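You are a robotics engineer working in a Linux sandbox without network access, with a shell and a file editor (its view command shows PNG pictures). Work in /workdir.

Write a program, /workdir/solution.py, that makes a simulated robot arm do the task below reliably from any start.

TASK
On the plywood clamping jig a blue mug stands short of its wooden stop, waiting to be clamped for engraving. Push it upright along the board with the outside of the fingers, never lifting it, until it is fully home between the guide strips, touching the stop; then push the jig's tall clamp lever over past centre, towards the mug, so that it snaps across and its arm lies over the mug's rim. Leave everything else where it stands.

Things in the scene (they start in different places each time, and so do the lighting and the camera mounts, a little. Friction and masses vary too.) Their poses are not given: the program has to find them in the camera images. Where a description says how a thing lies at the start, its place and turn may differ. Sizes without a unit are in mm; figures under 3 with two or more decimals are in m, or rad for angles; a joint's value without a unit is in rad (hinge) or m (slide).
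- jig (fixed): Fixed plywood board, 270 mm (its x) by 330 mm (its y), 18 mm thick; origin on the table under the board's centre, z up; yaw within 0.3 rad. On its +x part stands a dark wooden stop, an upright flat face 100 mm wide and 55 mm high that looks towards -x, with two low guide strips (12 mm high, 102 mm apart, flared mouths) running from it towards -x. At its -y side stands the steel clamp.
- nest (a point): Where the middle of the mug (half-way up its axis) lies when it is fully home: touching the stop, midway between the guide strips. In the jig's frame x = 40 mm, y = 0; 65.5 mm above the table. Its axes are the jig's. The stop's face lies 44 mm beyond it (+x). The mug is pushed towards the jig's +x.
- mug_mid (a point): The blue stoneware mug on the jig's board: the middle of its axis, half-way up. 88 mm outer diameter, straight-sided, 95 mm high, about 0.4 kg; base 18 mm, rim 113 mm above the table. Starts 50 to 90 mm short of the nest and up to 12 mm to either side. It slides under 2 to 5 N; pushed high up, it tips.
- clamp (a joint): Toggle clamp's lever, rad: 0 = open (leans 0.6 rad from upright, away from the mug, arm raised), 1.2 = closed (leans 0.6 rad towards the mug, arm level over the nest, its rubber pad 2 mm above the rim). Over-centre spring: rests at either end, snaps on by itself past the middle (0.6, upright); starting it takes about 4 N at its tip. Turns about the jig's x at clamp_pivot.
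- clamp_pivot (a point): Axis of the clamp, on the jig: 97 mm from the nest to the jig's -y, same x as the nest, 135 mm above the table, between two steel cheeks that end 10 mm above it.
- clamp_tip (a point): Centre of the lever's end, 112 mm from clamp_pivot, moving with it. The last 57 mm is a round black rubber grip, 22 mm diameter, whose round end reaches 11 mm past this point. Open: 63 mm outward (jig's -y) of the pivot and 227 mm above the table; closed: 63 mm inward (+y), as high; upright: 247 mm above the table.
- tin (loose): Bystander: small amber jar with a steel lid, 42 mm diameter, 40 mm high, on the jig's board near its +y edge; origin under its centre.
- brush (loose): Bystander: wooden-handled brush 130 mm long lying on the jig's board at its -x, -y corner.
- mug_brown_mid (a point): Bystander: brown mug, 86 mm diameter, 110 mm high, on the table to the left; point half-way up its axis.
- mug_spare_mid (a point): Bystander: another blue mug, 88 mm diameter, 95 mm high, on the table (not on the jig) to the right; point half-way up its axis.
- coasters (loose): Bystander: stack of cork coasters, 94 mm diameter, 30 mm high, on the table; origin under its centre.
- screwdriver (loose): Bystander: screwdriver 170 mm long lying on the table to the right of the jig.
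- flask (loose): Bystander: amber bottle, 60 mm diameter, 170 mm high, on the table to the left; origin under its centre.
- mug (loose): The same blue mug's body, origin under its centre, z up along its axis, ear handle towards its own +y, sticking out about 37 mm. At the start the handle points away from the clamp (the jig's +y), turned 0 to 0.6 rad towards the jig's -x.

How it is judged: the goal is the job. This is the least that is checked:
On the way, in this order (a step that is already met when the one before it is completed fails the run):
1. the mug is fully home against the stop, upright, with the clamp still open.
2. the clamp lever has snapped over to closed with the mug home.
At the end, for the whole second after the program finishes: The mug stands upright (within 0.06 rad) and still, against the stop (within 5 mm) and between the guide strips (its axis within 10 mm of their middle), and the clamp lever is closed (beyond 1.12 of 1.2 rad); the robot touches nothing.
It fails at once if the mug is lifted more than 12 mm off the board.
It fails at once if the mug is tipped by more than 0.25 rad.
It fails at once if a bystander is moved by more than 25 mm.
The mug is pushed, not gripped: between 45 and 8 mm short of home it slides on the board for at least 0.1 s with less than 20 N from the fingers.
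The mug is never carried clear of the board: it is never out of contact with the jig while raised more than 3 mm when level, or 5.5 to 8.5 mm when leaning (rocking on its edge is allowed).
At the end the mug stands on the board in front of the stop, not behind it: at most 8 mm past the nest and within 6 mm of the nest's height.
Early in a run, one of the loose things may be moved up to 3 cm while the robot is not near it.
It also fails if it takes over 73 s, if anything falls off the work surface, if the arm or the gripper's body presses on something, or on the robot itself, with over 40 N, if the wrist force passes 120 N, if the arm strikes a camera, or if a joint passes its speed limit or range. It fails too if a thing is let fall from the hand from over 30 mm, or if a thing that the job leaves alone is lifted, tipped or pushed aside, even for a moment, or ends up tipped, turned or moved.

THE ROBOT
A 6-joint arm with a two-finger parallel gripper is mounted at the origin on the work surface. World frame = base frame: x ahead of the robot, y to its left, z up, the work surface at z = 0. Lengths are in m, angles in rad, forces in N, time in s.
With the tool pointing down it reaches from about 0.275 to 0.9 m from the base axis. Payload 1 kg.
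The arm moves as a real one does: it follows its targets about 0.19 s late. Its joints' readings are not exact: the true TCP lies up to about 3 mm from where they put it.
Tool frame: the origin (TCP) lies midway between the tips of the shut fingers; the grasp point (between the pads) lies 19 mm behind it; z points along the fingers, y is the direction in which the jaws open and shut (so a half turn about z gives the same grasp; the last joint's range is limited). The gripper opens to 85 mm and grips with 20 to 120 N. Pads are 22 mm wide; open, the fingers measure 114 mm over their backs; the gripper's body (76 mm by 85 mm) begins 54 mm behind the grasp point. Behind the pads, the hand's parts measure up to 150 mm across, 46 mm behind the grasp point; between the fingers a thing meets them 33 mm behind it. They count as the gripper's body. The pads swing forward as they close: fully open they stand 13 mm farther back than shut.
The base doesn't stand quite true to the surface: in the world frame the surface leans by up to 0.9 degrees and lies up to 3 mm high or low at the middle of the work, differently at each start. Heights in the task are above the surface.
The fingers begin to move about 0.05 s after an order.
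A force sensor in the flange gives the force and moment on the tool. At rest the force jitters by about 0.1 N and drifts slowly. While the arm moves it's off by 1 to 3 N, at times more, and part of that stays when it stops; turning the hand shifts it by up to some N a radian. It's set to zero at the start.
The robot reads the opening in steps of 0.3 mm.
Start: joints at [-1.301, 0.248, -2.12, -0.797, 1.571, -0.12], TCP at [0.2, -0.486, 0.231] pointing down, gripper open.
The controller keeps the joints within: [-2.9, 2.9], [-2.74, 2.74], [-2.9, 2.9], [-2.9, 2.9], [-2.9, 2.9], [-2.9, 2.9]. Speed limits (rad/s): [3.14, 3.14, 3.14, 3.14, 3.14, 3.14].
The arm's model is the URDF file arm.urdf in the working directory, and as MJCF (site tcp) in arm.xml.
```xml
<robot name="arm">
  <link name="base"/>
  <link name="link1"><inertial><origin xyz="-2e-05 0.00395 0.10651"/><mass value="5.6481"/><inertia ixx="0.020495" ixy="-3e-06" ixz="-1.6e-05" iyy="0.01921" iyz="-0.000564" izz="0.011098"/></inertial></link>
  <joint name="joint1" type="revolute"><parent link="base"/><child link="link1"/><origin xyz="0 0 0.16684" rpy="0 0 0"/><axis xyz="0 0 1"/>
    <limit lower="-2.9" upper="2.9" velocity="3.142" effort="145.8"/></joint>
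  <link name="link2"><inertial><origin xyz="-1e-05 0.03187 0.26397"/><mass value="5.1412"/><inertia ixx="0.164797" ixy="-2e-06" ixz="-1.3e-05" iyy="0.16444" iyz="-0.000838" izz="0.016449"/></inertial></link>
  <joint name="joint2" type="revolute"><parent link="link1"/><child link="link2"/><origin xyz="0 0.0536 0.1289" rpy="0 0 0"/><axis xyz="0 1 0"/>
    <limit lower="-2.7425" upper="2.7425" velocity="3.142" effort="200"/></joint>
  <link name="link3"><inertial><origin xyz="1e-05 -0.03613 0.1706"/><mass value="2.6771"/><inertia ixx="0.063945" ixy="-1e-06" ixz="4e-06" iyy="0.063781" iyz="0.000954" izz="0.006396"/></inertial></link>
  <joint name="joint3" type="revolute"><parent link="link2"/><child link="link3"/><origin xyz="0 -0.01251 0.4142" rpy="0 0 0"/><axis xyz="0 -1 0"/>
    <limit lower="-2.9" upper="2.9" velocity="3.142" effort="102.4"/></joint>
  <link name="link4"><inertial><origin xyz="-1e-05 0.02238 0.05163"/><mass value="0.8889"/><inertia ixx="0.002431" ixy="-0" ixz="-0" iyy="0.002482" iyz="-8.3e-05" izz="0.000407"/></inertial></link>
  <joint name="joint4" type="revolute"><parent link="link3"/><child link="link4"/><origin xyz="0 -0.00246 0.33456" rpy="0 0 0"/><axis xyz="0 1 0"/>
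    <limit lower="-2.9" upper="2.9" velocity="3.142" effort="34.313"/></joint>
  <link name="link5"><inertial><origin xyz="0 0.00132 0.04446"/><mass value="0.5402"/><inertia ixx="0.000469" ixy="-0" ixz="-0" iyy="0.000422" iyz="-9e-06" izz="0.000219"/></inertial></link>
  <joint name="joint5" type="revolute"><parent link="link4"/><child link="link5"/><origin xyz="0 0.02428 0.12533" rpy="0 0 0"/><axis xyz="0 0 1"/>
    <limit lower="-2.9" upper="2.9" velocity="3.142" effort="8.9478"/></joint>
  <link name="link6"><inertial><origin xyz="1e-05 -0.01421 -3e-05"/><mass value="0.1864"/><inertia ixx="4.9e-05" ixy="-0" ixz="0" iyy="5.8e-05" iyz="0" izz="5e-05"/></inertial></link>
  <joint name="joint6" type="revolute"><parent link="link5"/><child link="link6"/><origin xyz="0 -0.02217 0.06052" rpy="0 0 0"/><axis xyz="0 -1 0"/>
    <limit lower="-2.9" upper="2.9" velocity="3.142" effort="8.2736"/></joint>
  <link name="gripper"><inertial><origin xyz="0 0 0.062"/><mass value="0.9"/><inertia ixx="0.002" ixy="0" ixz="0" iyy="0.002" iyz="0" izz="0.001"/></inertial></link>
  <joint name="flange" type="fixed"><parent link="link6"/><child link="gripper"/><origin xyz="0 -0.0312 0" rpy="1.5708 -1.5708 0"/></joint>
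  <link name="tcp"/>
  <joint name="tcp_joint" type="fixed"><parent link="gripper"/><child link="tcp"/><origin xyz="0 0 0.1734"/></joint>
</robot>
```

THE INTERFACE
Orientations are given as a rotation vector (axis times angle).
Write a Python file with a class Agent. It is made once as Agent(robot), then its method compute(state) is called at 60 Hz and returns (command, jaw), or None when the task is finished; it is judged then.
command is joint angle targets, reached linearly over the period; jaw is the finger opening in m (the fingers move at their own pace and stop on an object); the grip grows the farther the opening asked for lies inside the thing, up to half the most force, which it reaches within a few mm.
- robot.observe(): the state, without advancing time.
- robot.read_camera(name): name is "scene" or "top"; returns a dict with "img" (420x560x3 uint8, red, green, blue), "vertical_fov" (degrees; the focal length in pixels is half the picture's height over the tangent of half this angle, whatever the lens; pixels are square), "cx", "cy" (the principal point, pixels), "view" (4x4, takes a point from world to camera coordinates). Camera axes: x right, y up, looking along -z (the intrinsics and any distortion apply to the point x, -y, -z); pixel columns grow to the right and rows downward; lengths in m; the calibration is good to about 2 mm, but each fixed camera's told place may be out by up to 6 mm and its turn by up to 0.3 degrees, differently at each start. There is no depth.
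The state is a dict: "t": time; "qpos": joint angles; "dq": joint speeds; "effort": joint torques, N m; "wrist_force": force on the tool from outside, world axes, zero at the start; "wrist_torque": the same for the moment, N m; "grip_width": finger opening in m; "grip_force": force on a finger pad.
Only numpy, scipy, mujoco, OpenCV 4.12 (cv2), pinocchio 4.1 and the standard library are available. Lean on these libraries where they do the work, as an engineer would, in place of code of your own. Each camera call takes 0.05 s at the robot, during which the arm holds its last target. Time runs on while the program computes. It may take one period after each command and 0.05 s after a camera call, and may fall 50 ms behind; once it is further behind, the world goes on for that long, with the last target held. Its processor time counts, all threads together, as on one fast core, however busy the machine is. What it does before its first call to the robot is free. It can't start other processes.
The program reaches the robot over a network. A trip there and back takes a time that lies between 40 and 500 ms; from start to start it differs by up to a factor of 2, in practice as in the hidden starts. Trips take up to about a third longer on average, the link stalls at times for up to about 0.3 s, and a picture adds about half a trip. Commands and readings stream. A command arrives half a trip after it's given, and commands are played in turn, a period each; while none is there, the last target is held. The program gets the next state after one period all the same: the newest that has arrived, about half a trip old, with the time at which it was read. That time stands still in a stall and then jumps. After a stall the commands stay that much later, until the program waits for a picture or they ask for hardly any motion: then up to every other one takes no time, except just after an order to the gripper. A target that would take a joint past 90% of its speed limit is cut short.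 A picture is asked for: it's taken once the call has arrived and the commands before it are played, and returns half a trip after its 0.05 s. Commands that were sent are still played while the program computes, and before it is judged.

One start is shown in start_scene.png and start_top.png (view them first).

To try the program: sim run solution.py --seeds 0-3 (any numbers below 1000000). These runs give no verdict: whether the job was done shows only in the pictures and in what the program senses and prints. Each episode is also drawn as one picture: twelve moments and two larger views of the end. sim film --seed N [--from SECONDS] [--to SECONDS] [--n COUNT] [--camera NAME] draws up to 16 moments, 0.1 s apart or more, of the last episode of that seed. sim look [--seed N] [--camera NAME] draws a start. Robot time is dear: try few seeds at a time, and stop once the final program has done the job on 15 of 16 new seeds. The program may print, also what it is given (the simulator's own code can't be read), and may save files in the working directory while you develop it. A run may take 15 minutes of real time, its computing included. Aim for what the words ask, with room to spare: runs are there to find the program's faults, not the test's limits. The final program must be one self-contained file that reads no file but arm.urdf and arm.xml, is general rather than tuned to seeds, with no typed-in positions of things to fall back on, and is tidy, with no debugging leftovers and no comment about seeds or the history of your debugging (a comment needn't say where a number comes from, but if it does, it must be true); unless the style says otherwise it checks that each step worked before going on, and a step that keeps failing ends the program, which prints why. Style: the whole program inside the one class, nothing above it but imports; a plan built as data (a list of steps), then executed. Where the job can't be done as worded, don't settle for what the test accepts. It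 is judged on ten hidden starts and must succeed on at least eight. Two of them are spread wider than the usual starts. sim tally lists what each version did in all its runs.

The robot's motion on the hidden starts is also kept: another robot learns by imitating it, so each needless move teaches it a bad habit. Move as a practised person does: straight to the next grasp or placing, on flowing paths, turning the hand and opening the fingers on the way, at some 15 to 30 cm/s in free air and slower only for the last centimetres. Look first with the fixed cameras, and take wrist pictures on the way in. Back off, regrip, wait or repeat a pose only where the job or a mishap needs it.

View /workdir/start_scene.png

View /workdir/start_top.png

```bash
cd /workdir; ls -la; cat arm.xml; sim --help; sim run --help; sim look --help; nproc
```

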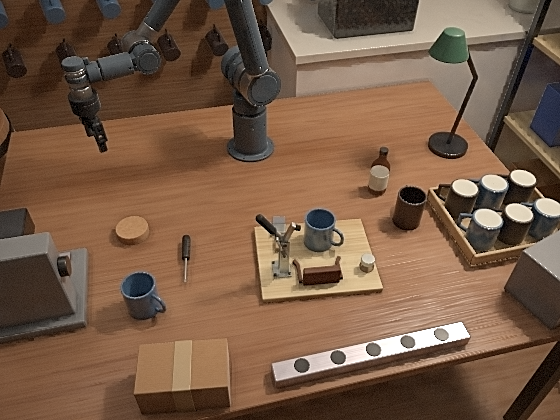

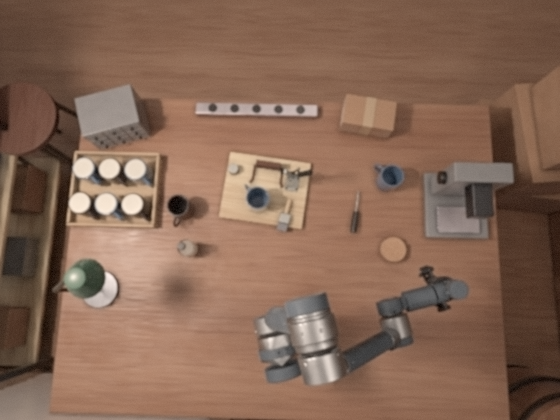

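```text
total 688
drwxr-xr-x  3 agent agent   4096 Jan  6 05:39 .
drwxr-xr-x 23 root  root    4096 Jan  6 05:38 ..
-rw-r--r--  1 agent agent   3038 Jan  1  1970 arm.urdf
-rw-r--r--  1 agent agent   2079 Jan  1  1970 arm.xml
drwxr-xr-x  2 agent agent   4096 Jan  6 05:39 pics
-rw-r--r--  1 agent agent 384514 Jan  1  1970 start_scene.png
-rw-r--r--  1 agent agent 295650 Jan  1  1970 start_top.png
<mujoco model="arm">
  <compiler angle="radian" eulerseq="XYZ"/>
  <worldbody>
    <body name="link1" pos="0 0 0.16684" euler="0 0 0">
      <joint name="joint1" axis="0 0 1" range="-2.9 2.9" armature="2.01"/>
      <inertial pos="-2e-05 0.00395 0.10651" mass="5.6481" fullinertia="0.020495 0.01921 0.011098 -3e-06 -1.6e-05 -0.000564"/>
      <body name="link2" pos="0 0.0536 0.1289" euler="0 0 0">
        <joint name="joint2" axis="0 1 0" range="-2.7425 2.7425" armature="3.22"/>
        <inertial pos="-1e-05 0.03187 0.26397" mass="5.1412" fullinertia="0.164797 0.16444 0.016449 -2e-06 -1.3e-05 -0.000838"/>
        <body name="link3" pos="0 -0.01251 0.4142" euler="0 0 0">
          <joint name="joint3" axis="0 -1 0" range="-2.9 2.9" armature="1.08"/>
          <inertial pos="1e-05 -0.03613 0.1706" mass="2.6771" fullinertia="0.063945 0.063781 0.006396 -1e-06 4e-06 0.000954"/>
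          <body name="link4" pos="0 -0.00246 0.33456" euler="0 0 0">
            <joint name="joint4" axis="0 1 0" range="-2.9 2.9" armature="0.202"/>
            <inertial pos="-1e-05 0.02238 0.05163" mass="0.8889" fullinertia="0.002431 0.002482 0.000407 -0 -0 -8.3e-05"/>
            <body name="link5" pos="0 0.02428 0.12533" euler="0 0 0">
              <joint name="joint5" axis="0 0 1" range="-2.9 2.9" armature="0.0332"/>
              <inertial pos="0 0.00132 0.04446" mass="0.5402" fullinertia="0.000469 0.000422 0.000219 -0 -0 -9e-06"/>
              <body name="link6" pos="0 -0.02217 0.06052" euler="0 0 0">
                <joint name="joint6" axis="0 -1 0" range="-2.9 2.9" armature="0.0186"/>
                <inertial pos="1e-05 -0.01421 -3e-05" mass="0.1864" fullinertia="4.9e-05 5.8e-05 5e-05 -0 0 0"/>
                <body name="gripper" pos="0 -0.0312 0" euler="1.5708 -1.5708 0">
                  <inertial pos="0 0 0.062" mass="0.9" diaginertia="0.002 0.002 0.001"/>
                  <site name="tcp" pos="0 0 0.1734"/>
                </body>
              </body>
            </body>
          </body>
        </body>
      </body>
    </body>
  </worldbody>
</mujoco>usage: sim [-h] {run,look,film,tally} ...

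positional arguments:
  {run,look,film,tally}

options:
  -h, --help            show this help message and exit
usage: sim run [-h] [--seeds SEEDS] [--film] program

positional arguments:
  program

options:
  -h, --help     show this help message and exit
  --seeds SEEDS
  --film
usage: sim look [-h] [--seed SEED] [--camera CAMERA]

options:
  -h, --help       show this help message and exit
  --seed SEED
  --camera CAMERA
4
```

```bash
cd /workdir; sim look --seed 1; sim look --seed 1 --camera top; ls pics; mkdir -p data; cat > grab.py <<'E'
import numpy as np, pickle, time, os
class Agent:
    def __init__(s, robot):
        s.r=robot
    def compute(s, st):
        d={n:s.r.read_camera(n) for n in ("scene","top")}
        d['st']=st
        n=len(os.listdir('data'))
        pickle.dump(d,open('data/d%03d.pkl'%n,'wb'))
        print(n, st, s.r.observe()['t'])
        for k in ("scene","top"): print({a:b for a,b in d[k].items() if a!='img'})
        return None
E
sim run grab.py --seeds 0-0; ls data pics
```

```text
picture: /workdir/pics/look_1.png
picture: /workdir/pics/look_2.png
look_1.png
look_2.png
seed 0: ran (1.92 s)
  peaks (forces smoothed over 0.04 s; joint_speed as a share of its limit): {'wrist_N': 0.61, 'joint_speed': 0.01}
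  printed:
    0 {'t': 0.0, 'qpos': array([-1.3010545 ,  0.25328276, -2.12684117, -0.79086416,  1.57084288,
           -0.1201138 ]), 'dq': array([-0.00118201,  0.01422571, -0.02152653,  0.01929767, -0.00194454,
            0.00011196]), 'effort': array([-1.12832645e-01, -2.08351912e+01,  1.20981559e+01, -3.48444527e+00,
           -1.59198062e-02,  2.51210821e-02]), 'wrist_force': array([0., 0., 0.]), 'wrist_torque': array([-8.54843049e-05, -1.20279148e-03,  7.27581075e-04]), 'grip_force': 0.0, 'grip_width': 0.08533} 0.5333
    {'vertical_fov': 44.4268245857139, 'cx': 281.3967854578539, 'cy': 216.65510084008503, 'view': array([[ 0.25026845,  0.96807015,  0.01434856, -0.11183365],
           [-0.66140063,  0.16012676,  0.73274049,  0.20857089],
           [ 0.70704661, -0.19287197,  0.68035689, -1.89602058],
           [ 0.        ,  0.        ,  0.        ,  1.        ]])}
    {'vertical_fov': 52.99662513736843, 'cx': 278.9021439889603, 'cy': 205.79320701905434, 'view': array([[ 0.01088613, -0.99991667, -0.00693806, -0.01187091],
           [ 0.98268911,  0.00941476,  0.1850229 , -0.50251217],
           [-0.18494217, -0.00883214,  0.98270972, -1.58846854],
           [ 0.        ,  0.        ,  0.        ,  1.        ]])}
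1 run
data:
d000.pkl

pics:
look_1.png
look_2.png
```

```bash
cd /workdir; sim run grab.py --seeds 1-7 | grep -E "seed|vertical|run"; ls data pics; python -c "
import cv2;print(cv2.imread('pics/look_1.png').shape)"; cat > crop.py <<'E'
import pickle,numpy as np,cv2,sys
def proj(c,P):
    f=210/np.tan(np.radians(c['vertical_fov'])/2); p=np.atleast_2d(P)@c['view'][:3,:3].T+c['view'][:3,3]
    return np.c_[c['cx']+f*p[:,0]/-p[:,2], c['cy']-f*p[:,1]/-p[:,2]]
if __name__=='__main__':
  for cam in('scene','top'):
    T=[]
    for i in range(8):
        d=pickle.load(open('data/d%03d.pkl'%i,'rb'));c=d[cam]
        u,v=proj(c,[0.58,0.02,0.03])[0].astype(int); h=100 if cam=='scene' else 80
        T.append(cv2.resize(c['img'][v-h:v+h,u-h:u+h,::-1],(480,480),interpolation=cv2.INTER_CUBIC))
    cv2.imwrite(cam+'_all.png',np.vstack([np.hstack(T[:4]),np.hstack(T[4:])]))
E
python crop.py
```

View /workdir/scene_all.png

View /workdir/top_all.png

```text
seed 1: ran (1.77 s)
    {'vertical_fov': 44.4268245857139, 'cx': 281.3967854578539, 'cy': 216.65510084008503, 'view': array([[ 0.2562377 ,  0.96645169, -0.01770244, -0.11463377],
    {'vertical_fov': 52.99662513736843, 'cx': 278.9021439889603, 'cy': 205.79320701905434, 'view': array([[ 0.01435817, -0.99968484,  0.02059258, -0.02219481],
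seed 2: ran (1.87 s)
    {'vertical_fov': 44.4268245857139, 'cx': 281.3967854578539, 'cy': 216.65510084008503, 'view': array([[ 0.24588628,  0.96898176,  0.02478494, -0.13235304],
    {'vertical_fov': 52.99662513736843, 'cx': 278.9021439889603, 'cy': 205.79320701905434, 'view': array([[ 0.00237805, -0.9994325 , -0.03360089,  0.02207697],
seed 3: ran (1.98 s)
    {'vertical_fov': 44.4268245857139, 'cx': 281.3967854578539, 'cy': 216.65510084008503, 'view': array([[ 0.2352732 ,  0.97192315,  0.00345137, -0.09978423],
    {'vertical_fov': 52.99662513736843, 'cx': 278.9021439889603, 'cy': 205.79320701905434, 'view': array([[ 0.01394146, -0.99987236, -0.0078035 , -0.01719187],
seed 4: ran (2.12 s)
    {'vertical_fov': 44.4268245857139, 'cx': 281.3967854578539, 'cy': 216.65510084008503, 'view': array([[ 0.21862543,  0.97576227,  0.00953437, -0.08942568],
    {'vertical_fov': 52.99662513736843, 'cx': 278.9021439889603, 'cy': 205.79320701905434, 'view': array([[-2.79768446e-02, -9.99607470e-01, -1.48392687e-03,
seed 5: ran (1.88 s)
    {'vertical_fov': 44.4268245857139, 'cx': 281.3967854578539, 'cy': 216.65510084008503, 'view': array([[ 0.23564143,  0.97178216,  0.01060865, -0.10137129],
    {'vertical_fov': 52.99662513736843, 'cx': 278.9021439889603, 'cy': 205.79320701905434, 'view': array([[-0.00685384, -0.99993833, -0.00873865, -0.01243429],
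seed 6: ran (2.0 s)
    {'vertical_fov': 44.4268245857139, 'cx': 281.3967854578539, 'cy': 216.65510084008503, 'view': array([[ 0.22071214,  0.97526126,  0.01231333, -0.09957362],
    {'vertical_fov': 52.99662513736843, 'cx': 278.9021439889603, 'cy': 205.79320701905434, 'view': array([[-0.01280297, -0.99991152,  0.0036097 , -0.01018742],
seed 7: ran (2.11 s)
    {'vertical_fov': 44.4268245857139, 'cx': 281.3967854578539, 'cy': 216.65510084008503, 'view': array([[ 0.27706199,  0.96082696, -0.00694252, -0.1244378 ],
    {'vertical_fov': 52.99662513736843, 'cx': 278.9021439889603, 'cy': 205.79320701905434, 'view': array([[ 2.85397884e-02, -9.99404616e-01, -1.93879805e-02,
7 run
data:
d000.pkl
d001.pkl
d002.pkl
d003.pkl
d004.pkl
d005.pkl
d006.pkl
d007.pkl

pics:
look_1.png
look_2.png
(420, 560, 3)
```

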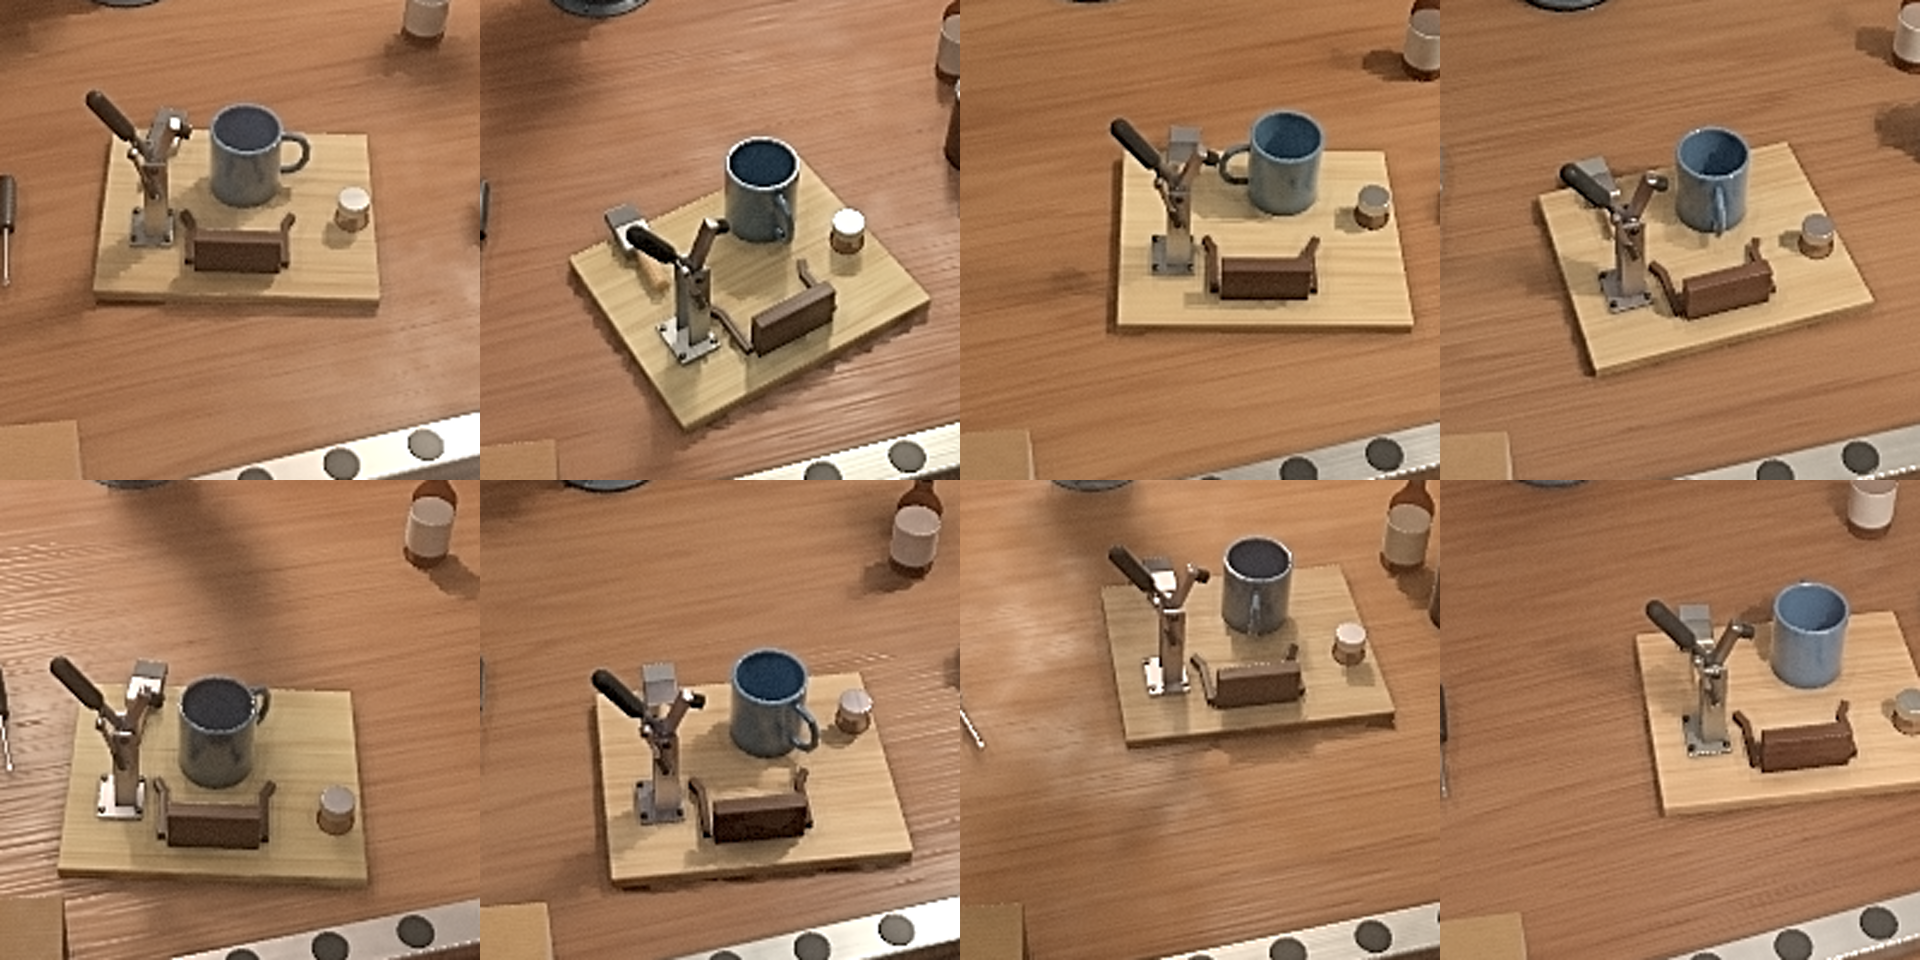

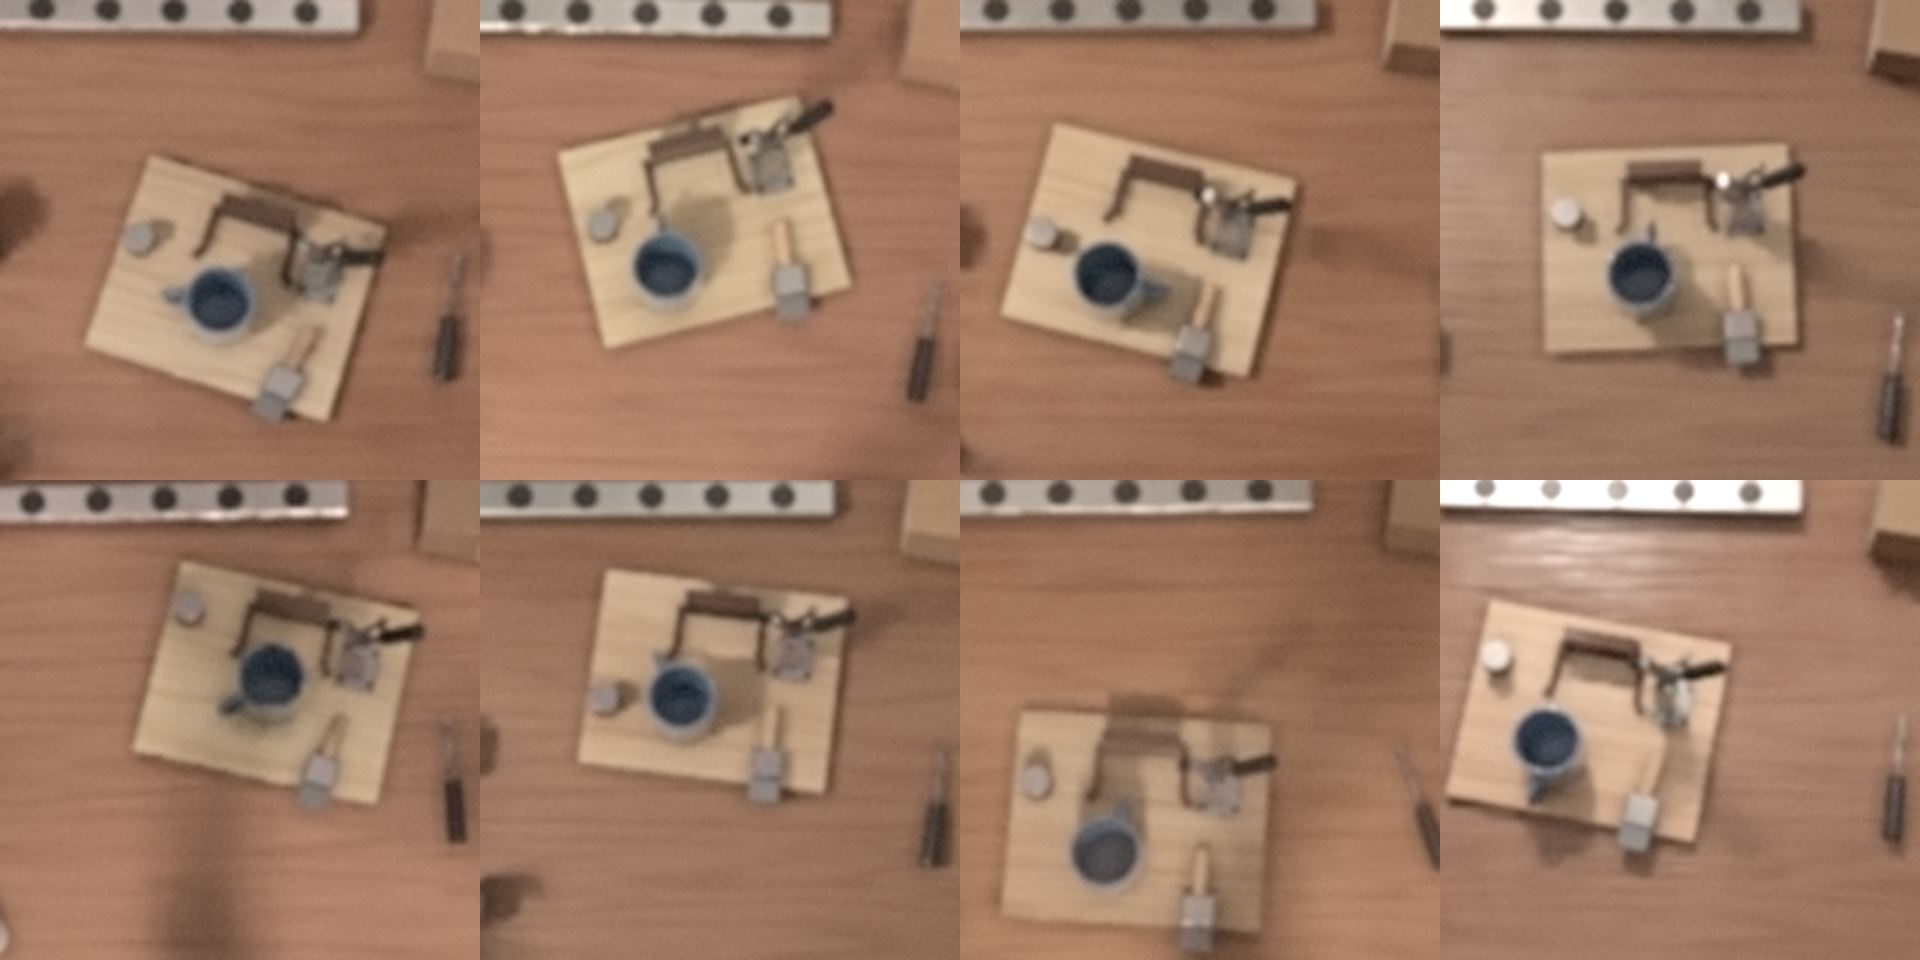

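```bash
cd /workdir; cat > feat.py <<'E'
import pickle,numpy as np,cv2
from crop import proj
for cam in('scene','top'):
    R=[[],[],[]]
    for i in range(8):
        d=pickle.load(open('data/d%03d.pkl'%i,'rb'));c=d[cam]
        u,v=proj(c,[0.58,0.02,0.03])[0].astype(int); h=100 if cam=='scene' else 80
        im=c['img'][v-h:v+h,u-h:u+h]
        L=np.log(cv2.GaussianBlur(im.astype(np.float32),(0,0),0.7)+8)
        y=L[...,1]-0.6*L[...,0]-0.4*L[...,2]; b=L[...,2]-L[...,0]
        for r,f in zip(R,(128+y*900,200+b*250,L.mean(2)*100-300)): r.append(cv2.resize(np.clip(f,0,255).astype(np.uint8),(240,240)))
    cv2.imwrite(cam+'_f.png',np.vstack([np.hstack(r) for r in R]))
cv2.imwrite('f.png',np.vstack([cv2.imread('scene_f.png'),cv2.imread('top_f.png')]))
E
python feat.py; sim film --seed 2 --n 2; sim film --seed 2 --n 1 --camera foo; sim tally; python -c "
import mujoco;print(mujoco.__version__)"
```

View /workdir/f.png

```text
picture: /workdir/pics/part_0_2.png
version 1, grab.py: 8 runs, on seeds 0-7; peak wrist force 1 N, highest fall 0 mm, largest shift of a thing to be left alone 0 mm
The program as it stands hasn't run.
3.10.0
refused: cameras: scene, top
```

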